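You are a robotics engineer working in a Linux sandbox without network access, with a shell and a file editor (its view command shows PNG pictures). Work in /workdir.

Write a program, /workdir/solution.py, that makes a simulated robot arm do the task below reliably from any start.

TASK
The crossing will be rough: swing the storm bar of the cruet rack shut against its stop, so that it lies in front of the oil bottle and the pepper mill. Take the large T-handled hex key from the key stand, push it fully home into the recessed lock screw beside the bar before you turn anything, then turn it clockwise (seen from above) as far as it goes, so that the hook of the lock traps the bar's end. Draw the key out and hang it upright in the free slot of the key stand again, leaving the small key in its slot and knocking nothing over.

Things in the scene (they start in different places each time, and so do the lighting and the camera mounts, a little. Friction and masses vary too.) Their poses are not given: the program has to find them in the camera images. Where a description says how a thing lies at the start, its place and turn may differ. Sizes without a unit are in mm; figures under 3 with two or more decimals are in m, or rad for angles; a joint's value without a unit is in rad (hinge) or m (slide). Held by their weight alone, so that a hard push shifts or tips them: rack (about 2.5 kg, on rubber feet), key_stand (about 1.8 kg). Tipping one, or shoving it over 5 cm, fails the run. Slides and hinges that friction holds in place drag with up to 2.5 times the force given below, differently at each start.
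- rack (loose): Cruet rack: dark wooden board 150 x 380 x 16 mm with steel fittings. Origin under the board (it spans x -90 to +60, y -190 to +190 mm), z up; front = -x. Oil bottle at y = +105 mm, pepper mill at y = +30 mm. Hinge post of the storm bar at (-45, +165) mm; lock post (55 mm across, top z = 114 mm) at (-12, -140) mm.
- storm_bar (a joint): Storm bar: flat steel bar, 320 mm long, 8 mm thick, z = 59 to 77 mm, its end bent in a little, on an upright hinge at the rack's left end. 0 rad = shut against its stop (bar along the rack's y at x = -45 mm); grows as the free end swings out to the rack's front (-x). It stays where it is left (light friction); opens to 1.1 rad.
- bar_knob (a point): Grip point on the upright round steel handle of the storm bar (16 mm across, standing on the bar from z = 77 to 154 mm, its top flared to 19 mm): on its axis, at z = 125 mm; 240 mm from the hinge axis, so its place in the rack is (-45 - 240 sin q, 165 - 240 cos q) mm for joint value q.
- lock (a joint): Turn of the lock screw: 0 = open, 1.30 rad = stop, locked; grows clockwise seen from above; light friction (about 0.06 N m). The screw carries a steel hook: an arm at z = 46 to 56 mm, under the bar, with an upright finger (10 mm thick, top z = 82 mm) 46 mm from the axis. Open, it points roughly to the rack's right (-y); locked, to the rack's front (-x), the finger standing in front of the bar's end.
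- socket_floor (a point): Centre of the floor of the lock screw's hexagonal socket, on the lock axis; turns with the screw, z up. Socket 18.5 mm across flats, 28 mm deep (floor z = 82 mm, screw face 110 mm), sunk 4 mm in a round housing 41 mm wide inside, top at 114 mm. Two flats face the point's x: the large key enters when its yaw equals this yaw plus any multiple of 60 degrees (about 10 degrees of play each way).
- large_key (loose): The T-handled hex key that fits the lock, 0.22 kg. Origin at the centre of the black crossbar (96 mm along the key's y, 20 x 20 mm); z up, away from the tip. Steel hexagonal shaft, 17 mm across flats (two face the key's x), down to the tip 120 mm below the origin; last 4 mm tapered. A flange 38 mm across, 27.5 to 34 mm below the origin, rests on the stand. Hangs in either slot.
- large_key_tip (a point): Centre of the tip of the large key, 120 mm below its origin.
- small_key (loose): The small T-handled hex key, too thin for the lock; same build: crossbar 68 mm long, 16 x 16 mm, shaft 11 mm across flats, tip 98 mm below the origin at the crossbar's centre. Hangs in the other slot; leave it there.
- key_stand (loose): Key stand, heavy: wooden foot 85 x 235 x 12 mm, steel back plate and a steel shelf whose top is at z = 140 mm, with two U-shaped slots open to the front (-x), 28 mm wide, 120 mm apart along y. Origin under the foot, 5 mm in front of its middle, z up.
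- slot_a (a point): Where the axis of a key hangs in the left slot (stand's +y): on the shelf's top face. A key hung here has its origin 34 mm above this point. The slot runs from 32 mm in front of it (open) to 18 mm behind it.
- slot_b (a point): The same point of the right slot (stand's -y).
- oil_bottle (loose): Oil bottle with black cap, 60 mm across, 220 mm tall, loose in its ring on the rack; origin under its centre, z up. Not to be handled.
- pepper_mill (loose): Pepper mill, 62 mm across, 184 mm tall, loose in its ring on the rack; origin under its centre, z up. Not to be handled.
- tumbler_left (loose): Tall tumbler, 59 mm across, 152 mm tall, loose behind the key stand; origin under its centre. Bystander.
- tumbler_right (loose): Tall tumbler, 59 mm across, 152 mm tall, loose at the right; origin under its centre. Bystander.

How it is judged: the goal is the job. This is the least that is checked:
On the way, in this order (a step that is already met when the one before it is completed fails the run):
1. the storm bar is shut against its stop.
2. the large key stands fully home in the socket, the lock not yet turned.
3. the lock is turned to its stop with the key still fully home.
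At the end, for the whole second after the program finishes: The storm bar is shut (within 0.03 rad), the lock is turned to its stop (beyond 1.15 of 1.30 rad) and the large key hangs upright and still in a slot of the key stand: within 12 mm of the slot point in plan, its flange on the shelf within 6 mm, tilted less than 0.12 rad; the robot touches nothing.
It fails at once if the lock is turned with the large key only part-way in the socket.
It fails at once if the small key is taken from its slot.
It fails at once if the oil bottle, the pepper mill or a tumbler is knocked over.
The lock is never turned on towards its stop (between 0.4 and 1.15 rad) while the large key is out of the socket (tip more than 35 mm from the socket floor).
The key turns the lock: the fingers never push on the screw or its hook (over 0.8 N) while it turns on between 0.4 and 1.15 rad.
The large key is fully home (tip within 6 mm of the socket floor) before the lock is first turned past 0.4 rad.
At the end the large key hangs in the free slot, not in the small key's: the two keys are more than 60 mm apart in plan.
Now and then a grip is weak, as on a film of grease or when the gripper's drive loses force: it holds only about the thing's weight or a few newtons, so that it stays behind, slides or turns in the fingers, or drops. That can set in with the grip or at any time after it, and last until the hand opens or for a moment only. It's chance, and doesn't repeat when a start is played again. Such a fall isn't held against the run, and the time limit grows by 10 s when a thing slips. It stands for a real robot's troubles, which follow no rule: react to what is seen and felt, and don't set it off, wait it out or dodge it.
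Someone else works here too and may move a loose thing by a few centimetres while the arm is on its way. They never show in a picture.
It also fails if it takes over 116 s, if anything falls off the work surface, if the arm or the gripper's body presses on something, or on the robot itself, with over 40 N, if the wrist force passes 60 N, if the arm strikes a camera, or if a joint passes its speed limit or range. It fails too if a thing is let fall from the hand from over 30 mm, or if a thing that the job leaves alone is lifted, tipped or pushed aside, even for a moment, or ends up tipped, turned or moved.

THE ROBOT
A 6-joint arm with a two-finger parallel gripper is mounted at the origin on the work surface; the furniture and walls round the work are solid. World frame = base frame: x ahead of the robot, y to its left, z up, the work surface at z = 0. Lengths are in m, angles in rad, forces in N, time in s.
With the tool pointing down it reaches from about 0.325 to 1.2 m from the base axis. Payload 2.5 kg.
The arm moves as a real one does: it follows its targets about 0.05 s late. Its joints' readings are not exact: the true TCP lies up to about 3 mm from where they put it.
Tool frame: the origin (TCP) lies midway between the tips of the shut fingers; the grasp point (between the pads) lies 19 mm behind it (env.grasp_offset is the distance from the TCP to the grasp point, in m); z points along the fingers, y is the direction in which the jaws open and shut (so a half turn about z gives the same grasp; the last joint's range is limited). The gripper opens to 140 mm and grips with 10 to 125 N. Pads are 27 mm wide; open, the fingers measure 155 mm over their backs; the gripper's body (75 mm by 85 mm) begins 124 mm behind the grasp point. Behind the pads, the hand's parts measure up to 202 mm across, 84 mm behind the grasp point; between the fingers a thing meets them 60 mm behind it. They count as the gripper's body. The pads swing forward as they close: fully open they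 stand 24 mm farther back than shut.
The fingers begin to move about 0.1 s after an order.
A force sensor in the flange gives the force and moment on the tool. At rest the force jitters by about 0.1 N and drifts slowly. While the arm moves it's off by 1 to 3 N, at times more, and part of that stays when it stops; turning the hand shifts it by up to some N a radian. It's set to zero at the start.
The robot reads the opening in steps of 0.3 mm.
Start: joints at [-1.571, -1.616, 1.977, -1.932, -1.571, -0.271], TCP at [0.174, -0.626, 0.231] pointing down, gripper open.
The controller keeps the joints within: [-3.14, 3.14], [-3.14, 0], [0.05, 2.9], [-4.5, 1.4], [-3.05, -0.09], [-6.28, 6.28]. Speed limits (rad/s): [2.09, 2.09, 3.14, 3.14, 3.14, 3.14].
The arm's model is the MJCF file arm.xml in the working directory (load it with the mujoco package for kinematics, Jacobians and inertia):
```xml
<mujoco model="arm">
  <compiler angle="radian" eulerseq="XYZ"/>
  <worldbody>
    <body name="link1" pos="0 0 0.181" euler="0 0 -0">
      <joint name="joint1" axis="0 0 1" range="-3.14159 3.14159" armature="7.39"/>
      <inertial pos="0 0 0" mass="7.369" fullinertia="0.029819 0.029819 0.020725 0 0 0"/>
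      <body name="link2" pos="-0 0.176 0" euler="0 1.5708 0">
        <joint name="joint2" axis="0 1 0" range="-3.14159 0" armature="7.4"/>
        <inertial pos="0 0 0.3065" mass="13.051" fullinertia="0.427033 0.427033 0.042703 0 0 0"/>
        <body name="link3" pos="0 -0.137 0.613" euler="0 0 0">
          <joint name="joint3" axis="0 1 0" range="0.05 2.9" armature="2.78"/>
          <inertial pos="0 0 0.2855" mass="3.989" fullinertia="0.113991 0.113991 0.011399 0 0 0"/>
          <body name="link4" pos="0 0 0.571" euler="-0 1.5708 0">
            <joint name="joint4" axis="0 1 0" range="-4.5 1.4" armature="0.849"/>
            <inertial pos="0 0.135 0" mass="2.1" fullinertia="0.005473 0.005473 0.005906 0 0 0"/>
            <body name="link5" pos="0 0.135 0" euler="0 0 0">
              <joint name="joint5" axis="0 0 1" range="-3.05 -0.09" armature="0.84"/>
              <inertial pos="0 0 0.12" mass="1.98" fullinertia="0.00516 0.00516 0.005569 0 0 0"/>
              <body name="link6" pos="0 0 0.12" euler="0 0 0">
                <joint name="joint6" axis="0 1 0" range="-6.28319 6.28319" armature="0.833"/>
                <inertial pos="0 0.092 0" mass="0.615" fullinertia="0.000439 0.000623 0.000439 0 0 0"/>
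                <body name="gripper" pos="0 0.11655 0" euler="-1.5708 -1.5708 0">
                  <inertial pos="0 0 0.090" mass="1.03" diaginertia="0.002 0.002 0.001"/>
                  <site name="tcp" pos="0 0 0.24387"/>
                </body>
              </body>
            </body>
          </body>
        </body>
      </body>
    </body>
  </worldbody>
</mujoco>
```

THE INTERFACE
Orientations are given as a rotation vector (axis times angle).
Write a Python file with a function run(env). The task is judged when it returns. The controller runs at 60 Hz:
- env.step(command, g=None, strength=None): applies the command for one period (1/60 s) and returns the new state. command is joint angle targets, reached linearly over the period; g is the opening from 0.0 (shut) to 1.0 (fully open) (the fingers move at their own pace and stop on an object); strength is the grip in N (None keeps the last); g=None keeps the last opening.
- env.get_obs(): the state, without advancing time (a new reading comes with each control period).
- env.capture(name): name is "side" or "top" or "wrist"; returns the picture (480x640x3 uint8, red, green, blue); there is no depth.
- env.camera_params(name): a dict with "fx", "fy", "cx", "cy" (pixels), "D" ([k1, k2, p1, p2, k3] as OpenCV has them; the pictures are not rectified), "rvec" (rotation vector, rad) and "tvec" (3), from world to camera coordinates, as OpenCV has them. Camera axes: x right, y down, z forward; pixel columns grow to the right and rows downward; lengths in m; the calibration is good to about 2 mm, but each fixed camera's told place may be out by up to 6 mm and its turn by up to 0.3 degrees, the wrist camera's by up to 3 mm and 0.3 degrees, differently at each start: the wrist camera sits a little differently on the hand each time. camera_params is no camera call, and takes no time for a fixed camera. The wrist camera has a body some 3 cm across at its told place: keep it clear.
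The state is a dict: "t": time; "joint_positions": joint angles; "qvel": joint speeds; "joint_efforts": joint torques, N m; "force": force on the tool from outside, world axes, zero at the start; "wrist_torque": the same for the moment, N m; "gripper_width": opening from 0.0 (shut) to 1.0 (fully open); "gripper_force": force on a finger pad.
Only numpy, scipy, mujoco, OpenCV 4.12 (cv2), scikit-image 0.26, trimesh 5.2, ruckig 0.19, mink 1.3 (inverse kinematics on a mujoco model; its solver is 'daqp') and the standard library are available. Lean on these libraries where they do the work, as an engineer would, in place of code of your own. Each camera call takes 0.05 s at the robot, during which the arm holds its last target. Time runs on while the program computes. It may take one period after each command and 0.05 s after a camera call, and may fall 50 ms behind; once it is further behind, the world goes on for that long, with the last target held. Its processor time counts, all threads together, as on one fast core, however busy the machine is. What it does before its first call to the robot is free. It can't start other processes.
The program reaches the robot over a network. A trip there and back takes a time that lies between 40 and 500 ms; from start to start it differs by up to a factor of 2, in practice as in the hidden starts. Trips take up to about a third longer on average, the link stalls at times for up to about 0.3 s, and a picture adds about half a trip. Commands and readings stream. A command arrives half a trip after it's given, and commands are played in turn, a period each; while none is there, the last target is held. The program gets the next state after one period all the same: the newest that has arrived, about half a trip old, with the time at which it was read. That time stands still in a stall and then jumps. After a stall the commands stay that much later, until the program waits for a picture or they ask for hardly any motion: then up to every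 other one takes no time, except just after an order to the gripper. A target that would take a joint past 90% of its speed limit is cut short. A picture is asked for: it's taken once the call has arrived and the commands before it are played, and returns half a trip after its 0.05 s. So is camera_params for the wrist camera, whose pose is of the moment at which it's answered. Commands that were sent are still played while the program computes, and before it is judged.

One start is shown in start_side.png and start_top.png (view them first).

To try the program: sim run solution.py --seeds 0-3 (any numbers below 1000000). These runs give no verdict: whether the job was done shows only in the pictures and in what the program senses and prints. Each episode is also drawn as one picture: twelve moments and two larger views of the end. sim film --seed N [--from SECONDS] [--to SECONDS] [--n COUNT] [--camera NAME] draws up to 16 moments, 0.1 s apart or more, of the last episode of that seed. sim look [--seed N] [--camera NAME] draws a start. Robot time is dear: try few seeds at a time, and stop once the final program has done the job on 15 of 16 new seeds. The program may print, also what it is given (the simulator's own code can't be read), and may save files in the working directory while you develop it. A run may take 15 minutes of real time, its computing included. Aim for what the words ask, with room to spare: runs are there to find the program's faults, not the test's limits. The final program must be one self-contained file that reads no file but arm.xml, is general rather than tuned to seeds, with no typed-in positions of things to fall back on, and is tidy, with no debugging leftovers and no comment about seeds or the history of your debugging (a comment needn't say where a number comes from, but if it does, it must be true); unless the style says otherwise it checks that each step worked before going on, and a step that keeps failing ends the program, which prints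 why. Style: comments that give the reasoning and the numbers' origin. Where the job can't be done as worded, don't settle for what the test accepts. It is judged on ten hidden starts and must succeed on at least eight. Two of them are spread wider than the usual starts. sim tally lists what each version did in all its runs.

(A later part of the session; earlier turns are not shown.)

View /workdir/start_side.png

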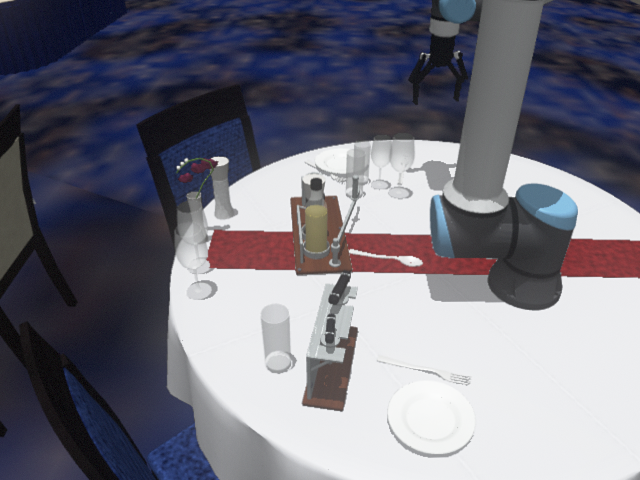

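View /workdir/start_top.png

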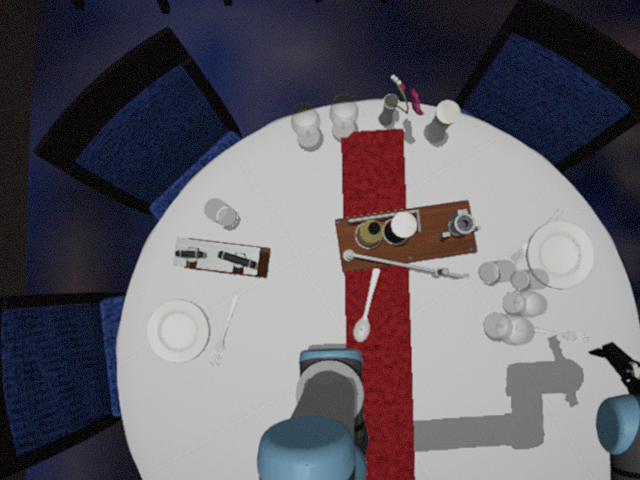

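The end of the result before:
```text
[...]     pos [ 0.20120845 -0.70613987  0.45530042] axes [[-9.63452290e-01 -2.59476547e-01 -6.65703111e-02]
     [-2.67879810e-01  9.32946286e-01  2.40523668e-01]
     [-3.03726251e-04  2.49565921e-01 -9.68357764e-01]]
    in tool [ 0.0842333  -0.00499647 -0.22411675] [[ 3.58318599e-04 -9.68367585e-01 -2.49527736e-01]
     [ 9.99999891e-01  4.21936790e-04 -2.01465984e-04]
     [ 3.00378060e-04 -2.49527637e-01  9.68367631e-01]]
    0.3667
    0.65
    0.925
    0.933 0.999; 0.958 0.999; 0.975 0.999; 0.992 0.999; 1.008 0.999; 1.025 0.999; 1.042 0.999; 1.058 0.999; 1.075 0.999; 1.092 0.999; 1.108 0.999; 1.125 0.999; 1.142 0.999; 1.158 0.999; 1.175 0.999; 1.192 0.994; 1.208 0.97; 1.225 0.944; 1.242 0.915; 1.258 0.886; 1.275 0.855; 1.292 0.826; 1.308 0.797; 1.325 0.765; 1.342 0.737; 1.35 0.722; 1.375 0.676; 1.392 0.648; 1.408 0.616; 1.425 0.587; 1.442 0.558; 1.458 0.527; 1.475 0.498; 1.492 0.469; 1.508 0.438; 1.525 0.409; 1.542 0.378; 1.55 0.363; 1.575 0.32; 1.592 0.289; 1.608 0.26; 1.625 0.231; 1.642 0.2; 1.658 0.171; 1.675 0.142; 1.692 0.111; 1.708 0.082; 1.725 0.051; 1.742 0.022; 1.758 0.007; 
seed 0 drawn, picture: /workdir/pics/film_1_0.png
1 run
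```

```bash
cd /workdir; cat > dev/base.py <<'E'
import numpy as np, mujoco, cv2, time, pickle, os
from scipy.spatial.transform import Rotation as Rot
m=mujoco.MjModel.from_xml_path('arm.xml'); d=mujoco.MjData(m)
def fk(q):
    d.qpos[:]=q; mujoco.mj_kinematics(m,d); return d.site_xpos[0].copy(), d.site_xmat[0].reshape(3,3).copy()
def ik(p,R,q):
    q=np.array(q); J=np.zeros((6,6))
    for i in range(20):
        pp,RR=fk(q); e=np.r_[p-pp,Rot.from_matrix(R@RR.T).as_rotvec()]
        if np.abs(e).max()<1e-6: break
        mujoco.mj_comPos(m,d); mujoco.mj_jacSite(m,d,J[:3],J[3:],0); q+=np.linalg.solve(J,e)
    return q
def down(yaw):
    c,s=np.cos(yaw),np.sin(yaw); return np.array([[c,s,0],[s,-c,0],[0,0,-1.]])
class Cam:
    def __init__(s,c):
        s.K=np.array([[c['fx'],0,c['cx']],[0,c['fy'],c['cy']],[0,0,1]]); s.D=np.array(c['D']); s.r=np.array(c['rvec'],float); s.t=np.array(c['tvec'],float)
        s.R=Rot.from_rotvec(s.r).as_matrix(); s.p=-s.R.T@s.t
    def proj(s,P): return cv2.projectPoints(np.asarray(P,float).reshape(-1,3),s.r,s.t,s.K,s.D)[0].reshape(-1,2)
    def back(s,uv,z):
        n=cv2.undistortPoints(np.asarray(uv,float).reshape(-1,1,2),s.K,s.D).reshape(-1,2); r=np.c_[n,np.ones(len(n))]@s.R
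        return s.p+r*((z-s.p[2])/r[:,2])[:,None]
E
cat dev/base.py > dev/probe1.py; cat >> dev/probe1.py <<'E'
def run(env):
    o=env.get_obs(); S=dict(q=np.array(o['joint_positions'])); S['p'],R=fk(S['q']); S['y']=np.arctan2(R[1,0],R[0,0]); rec=[]
    def snap(n,tag):
        im=env.capture(n); c=env.camera_params(n); o=env.get_obs(); rec.append(dict(tag=tag,name=n,im=im,c=c,o=o,qc=S['q'].copy()))
        if n=='wrist':
            p,R=fk(o['joint_positions']); cam=Cam(c); print(tag,round(o['t'],2),np.round(R.T@(cam.p-p)*1000,2),np.round(np.degrees(Rot.from_matrix(R.T@cam.R.T).as_rotvec()),3),np.round((p-S['p'])*1000,2),np.round(o['force'],2))
        return im,Cam(c)
    def mv(p,y,T,g=None):
        p0,y0=S['p'],S['y']; n=int(T*60)
        for i in range(1,n+1):
            s=i/n; s=s**3*(10-15*s+6*s*s); S['p']=p0+(np.array(p)-p0)*s; S['y']=y0+(y-y0)*s; S['q']=ik(S['p'],down(S['y']),S['q']); env.step(S['q'],g)
        for i in range(12): env.step(S['q'])
    im,cam=snap('top','top'); snap('side','side'); snap('wrist','start')
    h=cv2.cvtColor(cv2.GaussianBlur(im,(3,3),0),cv2.COLOR_RGB2HSV)
    mk=((h[...,0]>=5)&(h[...,0]<=17)&(h[...,1]>110)&(h[...,2]>35)).astype(np.uint8)
    mk=cv2.morphologyEx(mk,cv2.MORPH_OPEN,np.ones((2,2)));mk=cv2.morphologyEx(mk,cv2.MORPH_CLOSE,np.ones((7,7)))
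    n,l,st,ce=cv2.connectedComponentsWithStats(mk); k=1+np.argmax(st[1:,4]); P=cam.back(np.argwhere(l==k)[:,::-1],.016)[:,:2]
    (cx,cy),(w,hh),a=cv2.minAreaRect((P*1000).astype(np.float32)); a=np.radians(a)+(np.pi/2 if w>hh else 0); a=(a+np.pi/2)%np.pi-np.pi/2
    Rz=np.array([[np.cos(a),-np.sin(a)],[np.sin(a),np.cos(a)]]); o_=np.array([cx,cy])/1000+Rz@[.015,0]; print('rack',o_,a,w,hh)
    mk=(h[...,2]<60).astype(np.uint8); n,l,st,ce=cv2.connectedComponentsWithStats(mk); W=cam.back(ce,.184)
    ks=[W[i] for i in range(1,n) if 60<st[i,4]<600 and .35<W[i,0]<.8 and .12<W[i,1]<.55 and h[l==i][:,1].mean()<110]; print(ks)
    sc=np.mean(ks,0)
    mv(S['p']+[0,0,.12],S['y'],.8)
    rk=lambda x,y,z:np.r_[o_+Rz@[x,y],z]
    mv(rk(-.08,-.02,.33),a,2.2); snap('wrist','rack')
    mv(rk(-.04,-.14,.22),a,1.2); snap('wrist','lock')
    mv(rk(-.012,-.14,.15),a,1.,.5); snap('wrist','lock2')
    mv(rk(-.012,-.14,.15),a-np.pi/2,1.6); snap('wrist','lock3')
    mv(rk(-.012,-.14,.15),a-np.pi,1.6); snap('wrist','lock4')
    mv(rk(-.012,-.14,.33),a-np.pi/2,1.6);
    mv(np.r_[sc[:2],.33],0,2); snap('wrist','stand')
    mv(np.r_[sc[:2],.23],0,1); snap('wrist','stand2')
    mv(np.r_[sc[:2],.23],-np.pi/2,1.6); snap('wrist','stand3')
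    mv(np.r_[sc[:2]-[.08,0],.23],-np.pi,1.6); snap('wrist','stand4')
    pickle.dump(rec,open(f'data/p1_{int(o_[0]*1000)}_{int(o_[1]*1000)}.pkl','wb'))
E
sim run dev/probe1.py --seeds 0-1; ls data
```

```text
seed 0: ran (24.7 s)
  peaks (forces smoothed over 0.04 s; joint_speed as a share of its limit): {'wrist_N': 2.32, 'joint_speed': 0.59}
  printed:
    start 0.93 [  84.21   -4.99 -224.11] [-11.332 -11.354  89.457] [ 0.02 -0.02  0.  ] [-0.04  0.1  -0.21]
    rack [ 0.66535908 -0.13661678] -0.19451994918047788 370.9850769042969 149.6798858642578
    [array([0.47590381, 0.27645851, 0.184     ])]
    rack 4.78 [  84.21   -4.99 -224.09] [-11.334 -11.355  89.456] [0.01 0.01 0.  ] [-5.14 -2.07 -0.45]
    lock 6.62 [  84.22   -4.98 -224.13] [-11.331 -11.353  89.456] [-0.01  0.02 -0.03] [-5.19 -1.33 -0.09]
    lock2 8.27 [  84.2    -5.   -224.09] [-11.331 -11.359  89.455] [ 0.02 -0.03  0.01] [-4.96 -1.3   0.12]
    lock3 10.51 [  84.23   -4.98 -224.06] [-11.336 -11.354  89.456] [0.02 0.01 0.04] [ 1.76 -0.69  0.36]
    lock4 12.75 [  84.2    -4.98 -224.08] [-11.334 -11.356  89.454] [-0.02 -0.01  0.01] [ 2.55 -7.71  0.27]
    stand 17.19 [  84.22   -4.99 -224.08] [-11.333 -11.357  89.455] [-0.   -0.    0.01] [-5.37 -3.05 -0.2 ]
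    stand2 18.83 [  84.22   -5.   -224.09] [-11.334 -11.354  89.453] [-0.  0.  0.] [-5.55 -2.87  0.44]
    stand3 21.08 [  84.21   -5.01 -224.11] [-11.332 -11.357  89.454] [-0.02 -0.   -0.02] [ 1.44 -0.45  0.05]
    stand4 23.32 [  84.23   -4.98 -224.11] [-11.335 -11.356  89.454] [ 0.01 -0.02 -0.02] [ 3.77 -6.73 -0.04]
seed 1: ran (27.57 s)
  peaks (forces smoothed over 0.04 s; joint_speed as a share of its limit): {'wrist_N': 1.9, 'joint_speed': 0.6}
  printed:
    start 1.45 [  84.22   -5.   -224.13] [-11.332 -11.354  89.455] [-0.01  0.01 -0.02] [ 0.05  0.06 -0.12]
    rack [ 0.60589727 -0.07649618] 0.17571188996925424 149.19264221191406 370.0049743652344
    [array([0.54719276, 0.40463289, 0.184     ]), array([0.5445462 , 0.28639967, 0.184     ])]
    rack 5.55 [  84.22   -5.01 -224.13] [-11.333 -11.352  89.453] [-0.01 -0.01 -0.03] [0.68 4.18 0.31]
    lock 7.65 [  84.22   -5.   -224.1 ] [-11.333 -11.355  89.454] [-0.   -0.01 -0.  ] [1.03 4.69 0.27]
    lock2 9.54 [  84.2    -4.99 -224.09] [-11.332 -11.357  89.458] [ 0.02 -0.    0.01] [0.77 4.61 0.32]
    lock3 12.03 [  84.25   -4.97 -224.1 ] [-11.331 -11.356  89.458] [ 0.01  0.04 -0.  ] [ 0.03 -0.23  0.43]
    lock4 14.53 [  84.23   -4.98 -224.08] [-11.332 -11.353  89.456] [ 0.03 -0.01  0.02] [-4.95  1.21  0.01]
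    stand 19.23 [  84.22   -4.99 -224.11] [-11.331 -11.355  89.456] [-0.01 -0.   -0.01] [ 1.32  3.48 -0.26]
    stand2 21.12 [  84.21   -4.98 -224.09] [-11.334 -11.355  89.454] [0.01 0.02 0.  ] [1.3  3.72 0.42]
    stand3 23.66 [  84.2    -4.99 -224.12] [-11.333 -11.359  89.454] [-0.   -0.02 -0.03] [-0.67 -0.39  0.57]
    stand4 26.15 [  84.21   -5.   -224.09] [-11.333 -11.358  89.456] [-0.01  0.01  0.  ] [-4.45  1.79 -0.2 ]
seed 0 drawn, picture: /workdir/pics/film_3_0.png
seed 1 drawn, picture: /workdir/pics/film_3_1.png
2 run
p1_605_-76.pkl
p1_665_-136.pkl
```

```bash
cd /workdir; cat > dev/mont.py <<'E'
import sys,pickle,cv2,numpy as np
r=pickle.load(open(sys.argv[1],'rb')); ims=[x['im'][...,::-1] for x in r if x['name']=='wrist'][1:]
while len(ims)%3: ims.append(0*ims[0])
cv2.imwrite(sys.argv[2],np.vstack([np.hstack(ims[i:i+3]) for i in range(0,len(ims),3)]))
E
python dev/mont.py data/p1_605_-76.pkl m.png; python dev/mont.py data/p1_665_-136.pkl m2.png
```

View /workdir/m.png

View /workdir/m2.png

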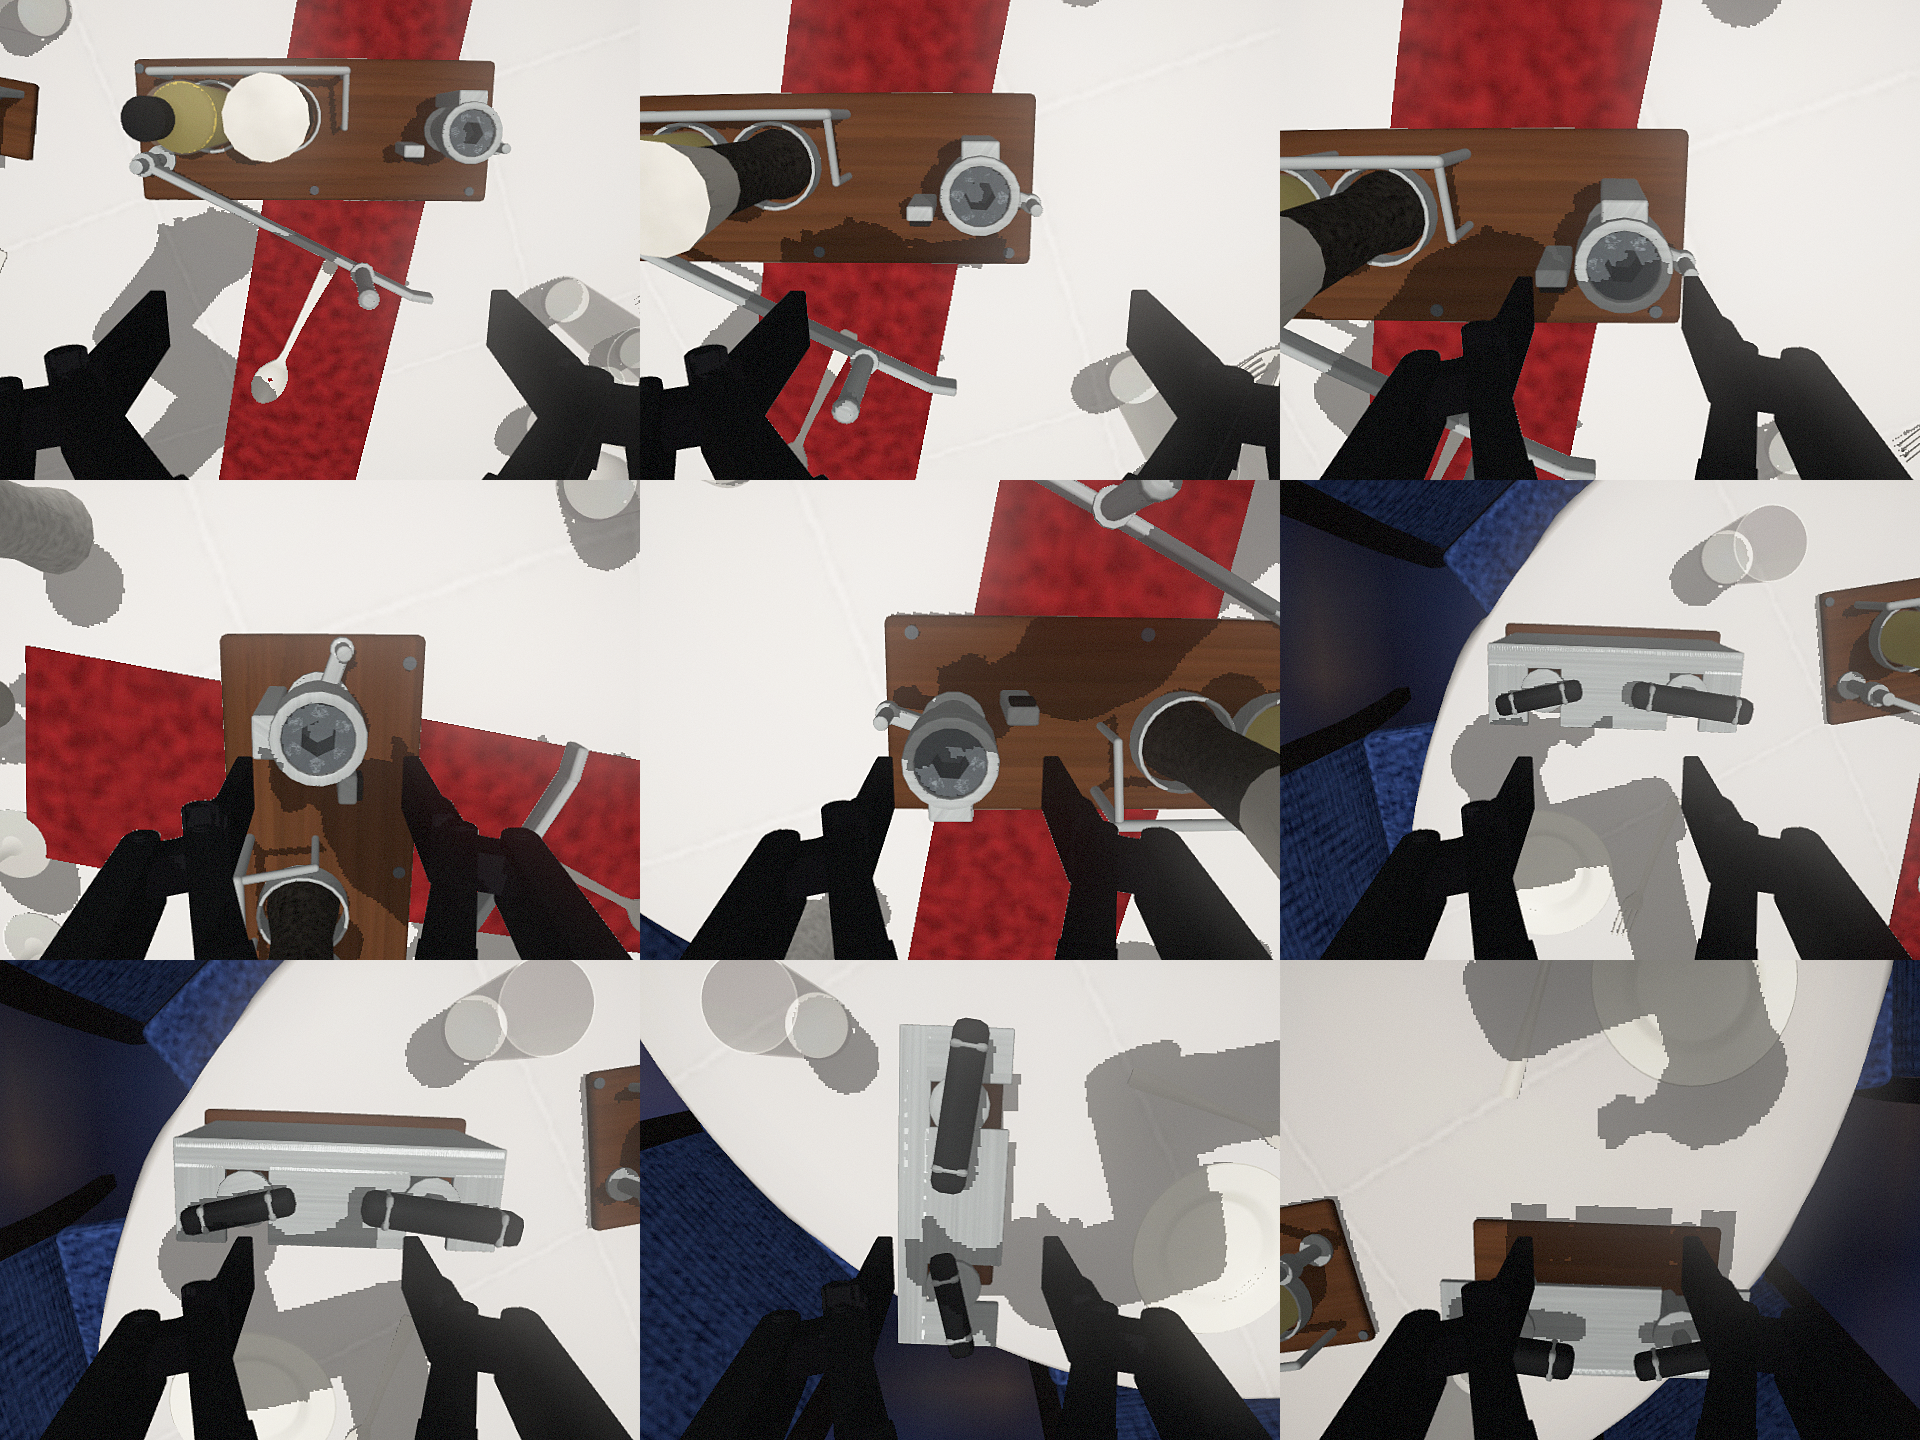

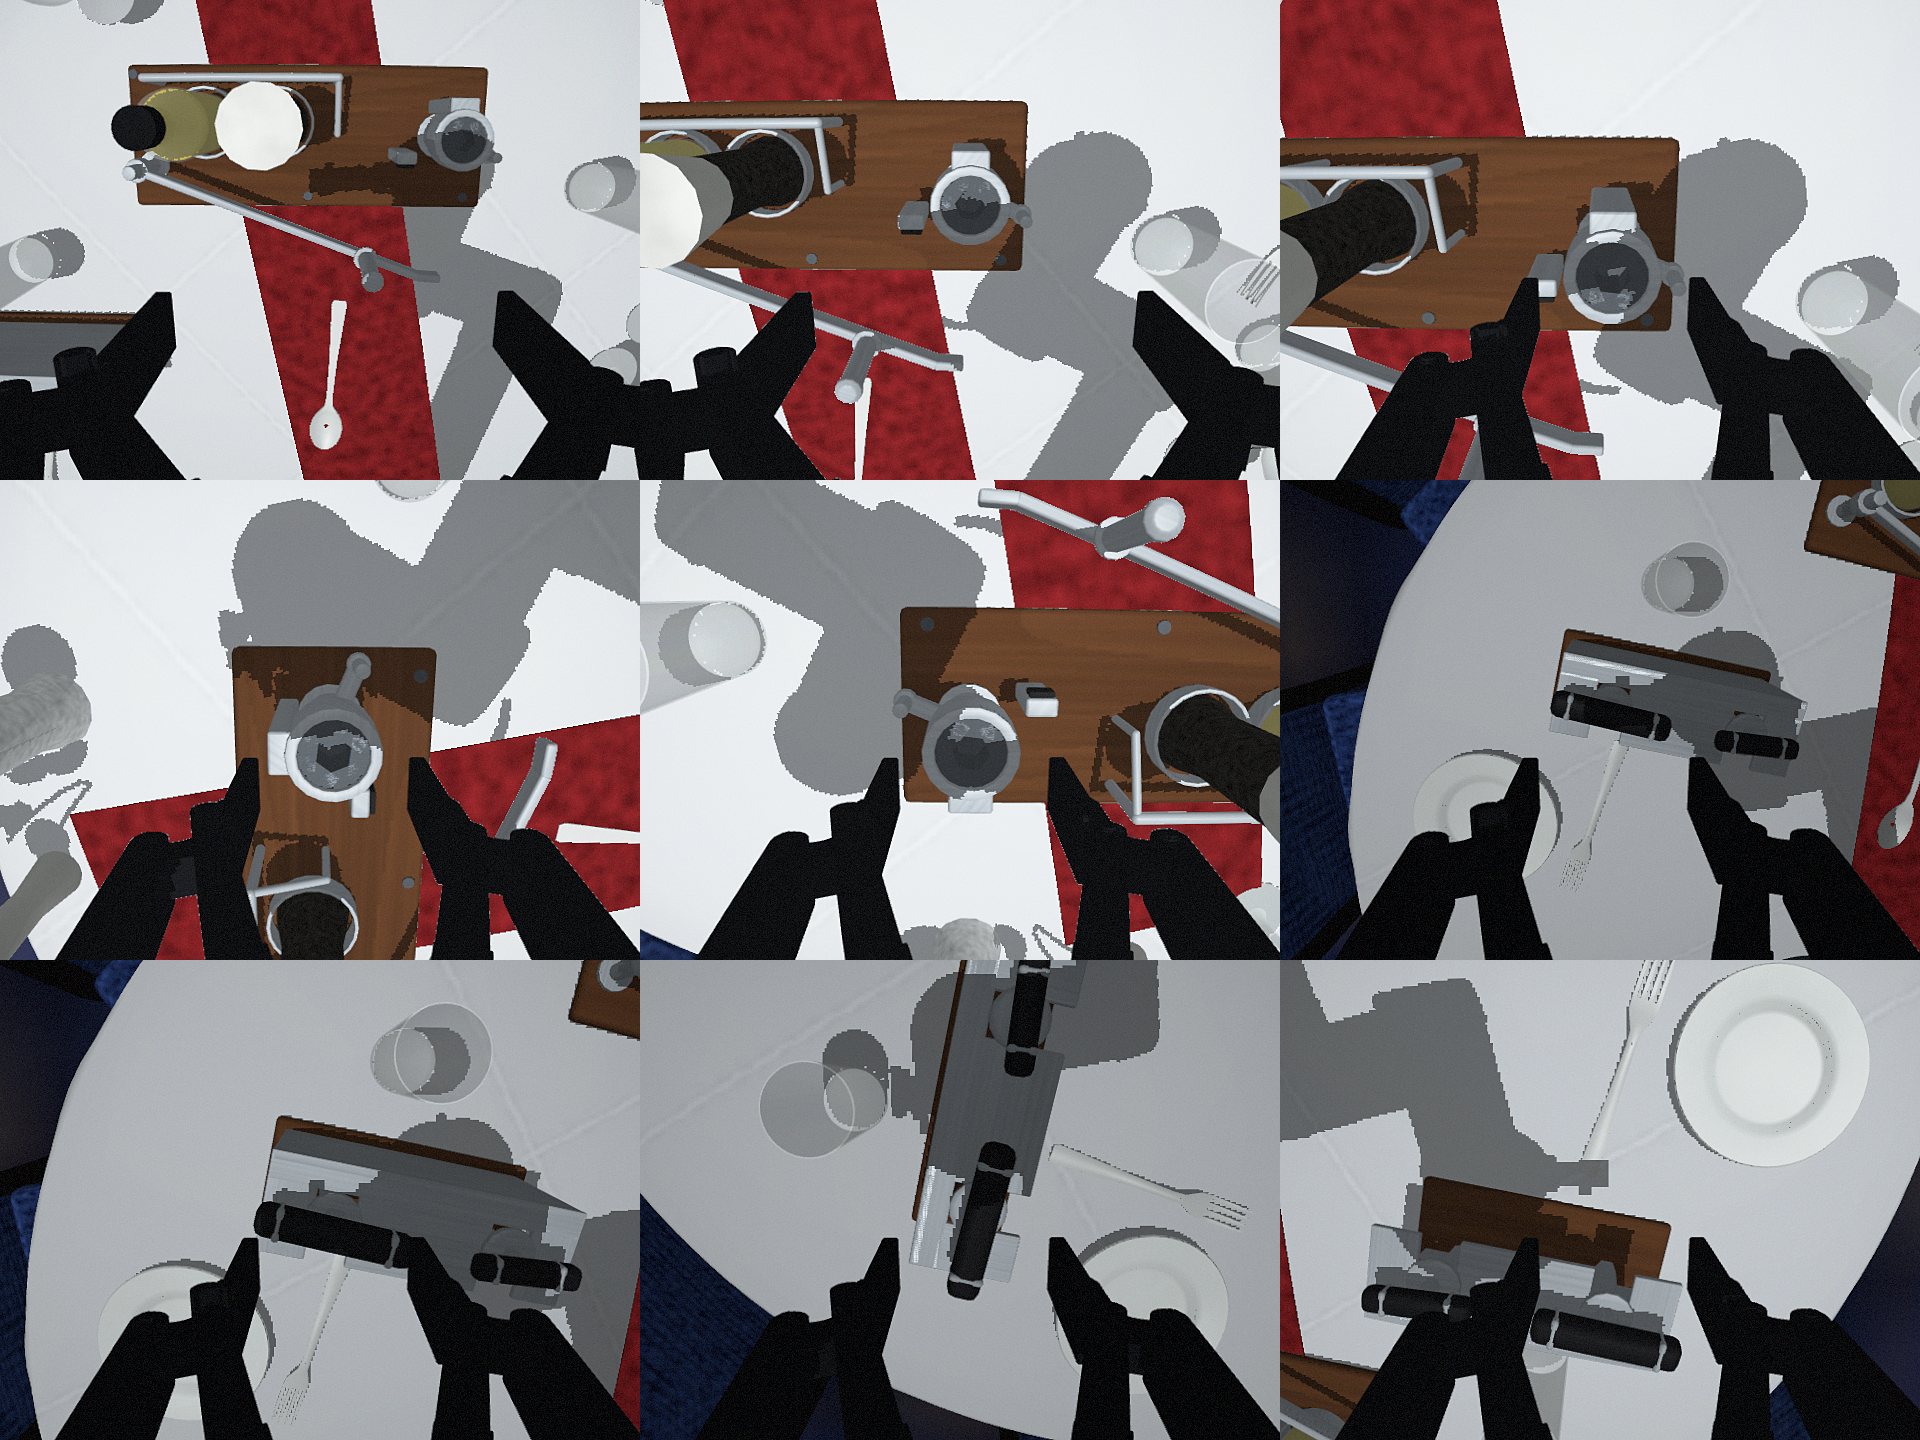

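```bash
cd /workdir; cat > dev/rect.py <<'E'
import sys; sys.path.insert(0,'dev')
from base import *
def rect(x,c,z,half,res,yaw=0):
    cam=Cam(x['c']); n=int(2*half/res); u=(np.arange(n)-(n-1)/2)*res
    X,Y=np.meshgrid(-u,-u,indexing='ij'); cs,sn=np.cos(yaw),np.sin(yaw)
    P=np.c_[c[0]+cs*X.ravel()-sn*Y.ravel(),c[1]+sn*X.ravel()+cs*Y.ravel(),np.full(n*n,z)]
    uv=cam.proj(P).astype(np.float32).reshape(n,n,2)
    return cv2.remap(x['im'],uv[...,0],uv[...,1],cv2.INTER_CUBIC)[...,::-1]
if __name__=='__main__':
  rows=[]
  for f,o,a in [('data/p1_605_-76.pkl',[0.60589727,-0.07649618],0.1757),('data/p1_665_-136.pkl',[0.66535908,-0.13661678],-.1945)]:
    r=pickle.load(open(f,'rb')); Rz=np.array([[np.cos(a),-np.sin(a)],[np.sin(a),np.cos(a)]]); c=o+Rz@[-.012,-.14]
    rows.append(np.hstack([(255*(rect(x,c,.11,.06,.00025,a)/255)**.7).astype(np.uint8) for x in r if x['tag'].startswith('lock')]))
  cv2.imwrite('m.png',np.vstack(rows))
E
python dev/rect.py
```

View /workdir/m.png

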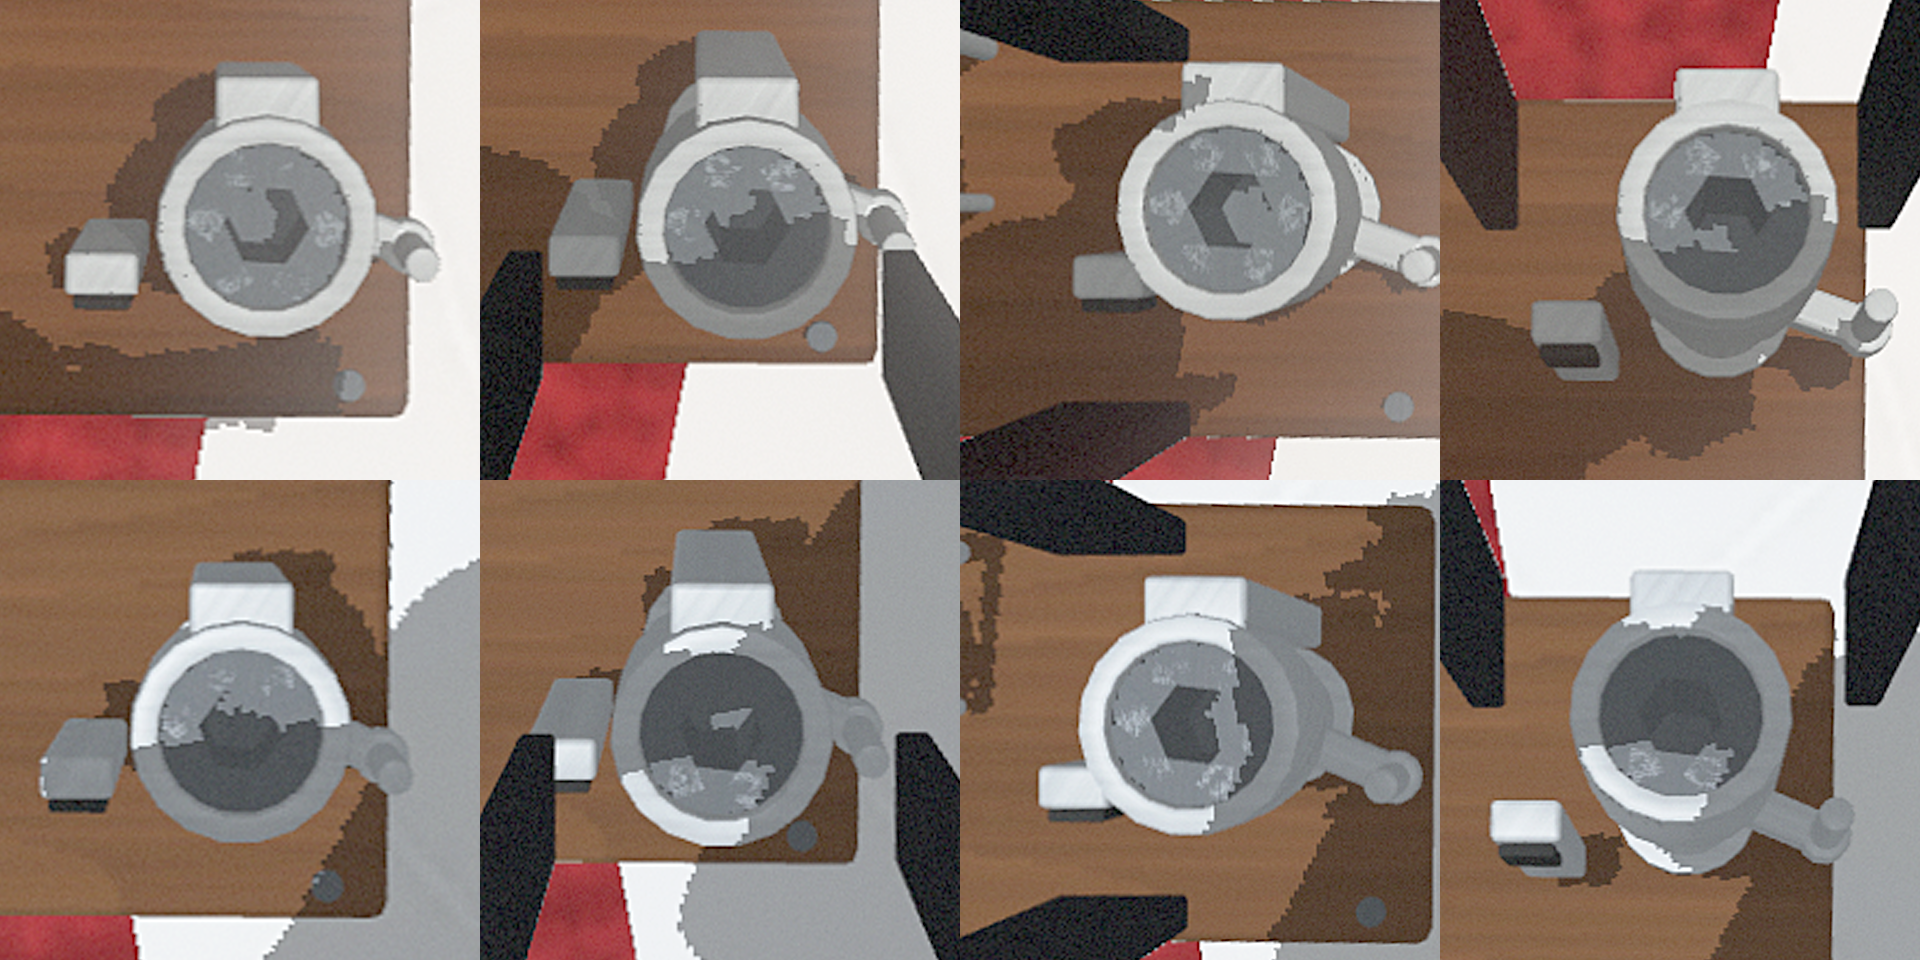

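```bash
cd /workdir; cat > dev/r2.py <<'E'
import sys; sys.path.insert(0,'dev')
from rect import *
r=pickle.load(open('data/p1_605_-76.pkl','rb')); c=[.546,.345]
def grid(im,half,res):
    im=np.ascontiguousarray((255*(im/255)**.7).astype(np.uint8)); n=im.shape[0]
    for k in range(-14,15,2):
        v=int(round((n-1)/2+k*.01/res)); 
        cv2.line(im,(v,0),(v,8),(0,0,255)); cv2.line(im,(0,v),(8,v),(0,0,255)); cv2.putText(im,str(-k*10),(v-10,20),0,.35,(0,0,255)); cv2.putText(im,str(-k*10),(10,v+4),0,.35,(0,0,255))
    return im
rows=[]
for z in (.14,.012):
    rows.append(np.hstack([grid(rect(x,c,z,.15,.0005,-.02),.15,.0005) for x in r if x['tag'] in('stand','stand3','stand4')]))
cv2.imwrite('m.png',np.vstack(rows))
x=[x for x in r if x['tag']=='stand3'][0]; a=cv2.resize(x['im'][40:260,230:400,::-1],None,fx=4,fy=4,interpolation=cv2.INTER_CUBIC)
x=[x for x in r if x['tag']=='stand2'][0]; b=cv2.resize(x['im'][120:340,330:560,::-1],None,fx=4,fy=4,interpolation=cv2.INTER_CUBIC)
cv2.imwrite('m2.png',(255*(np.hstack([a,b])/255)**.7).astype(np.uint8))
for x in r: print(x['tag'],Cam(x['c']).p, x['c']['fx'],x['c']['cx'],x['c']['D'])
E
python dev/r2.py
```

View /workdir/m.png

View /workdir/m2.png

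```text
top [ 4.53733629e-01 -1.38905139e-04  1.43137674e+00] 515.1282144455106 328.21597443878795 [-0.08682025  0.          0.          0.          0.        ]
side [0.50124134 1.09038093 0.88461588] 536.6710732315361 329.49011299115654 [-0.12006837  0.          0.          0.          0.        ]
start [ 0.20120776 -0.70614002  0.4553019 ] 494.73446693554126 322.140705439259 [-0.0756082  0.         0.         0.         0.       ]
rack [ 0.612672   -0.09053784  0.55409492] 494.73446693554126 322.140705439259 [-0.0756082  0.         0.         0.         0.       ]
lock [ 0.67303363 -0.20169809  0.4440953 ] 494.73446693554126 322.140705439259 [-0.0756082  0.         0.         0.         0.       ]
lock2 [ 0.7006027  -0.19680353  0.37409527] 494.73446693554126 322.140705439259 [-0.0756082  0.         0.         0.         0.       ]
lock3 [ 0.63818987 -0.29848563  0.37409545] 494.73446693554126 322.140705439259 [-0.0756082  0.         0.         0.         0.       ]
lock4 [ 0.5365078  -0.23607281  0.37409437] 494.73446693554126 322.140705439259 [-0.0756082  0.         0.         0.         0.       ]
stand [0.63008513 0.35050582 0.55409541] 494.73446693554126 322.140705439259 [-0.0756082  0.         0.         0.         0.       ]
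stand2 [0.63008552 0.35050582 0.45409548] 494.73446693554126 322.140705439259 [-0.0756082  0.         0.         0.         0.       ]
stand3 [0.55085869 0.26129977 0.45409456] 494.73446693554126 322.140705439259 [-0.0756082  0.         0.         0.         0.       ]
stand4 [0.38165261 0.34052649 0.45409387] 494.73446693554126 322.140705439259 [-0.0756082  0.         0.         0.         0.       ]
```

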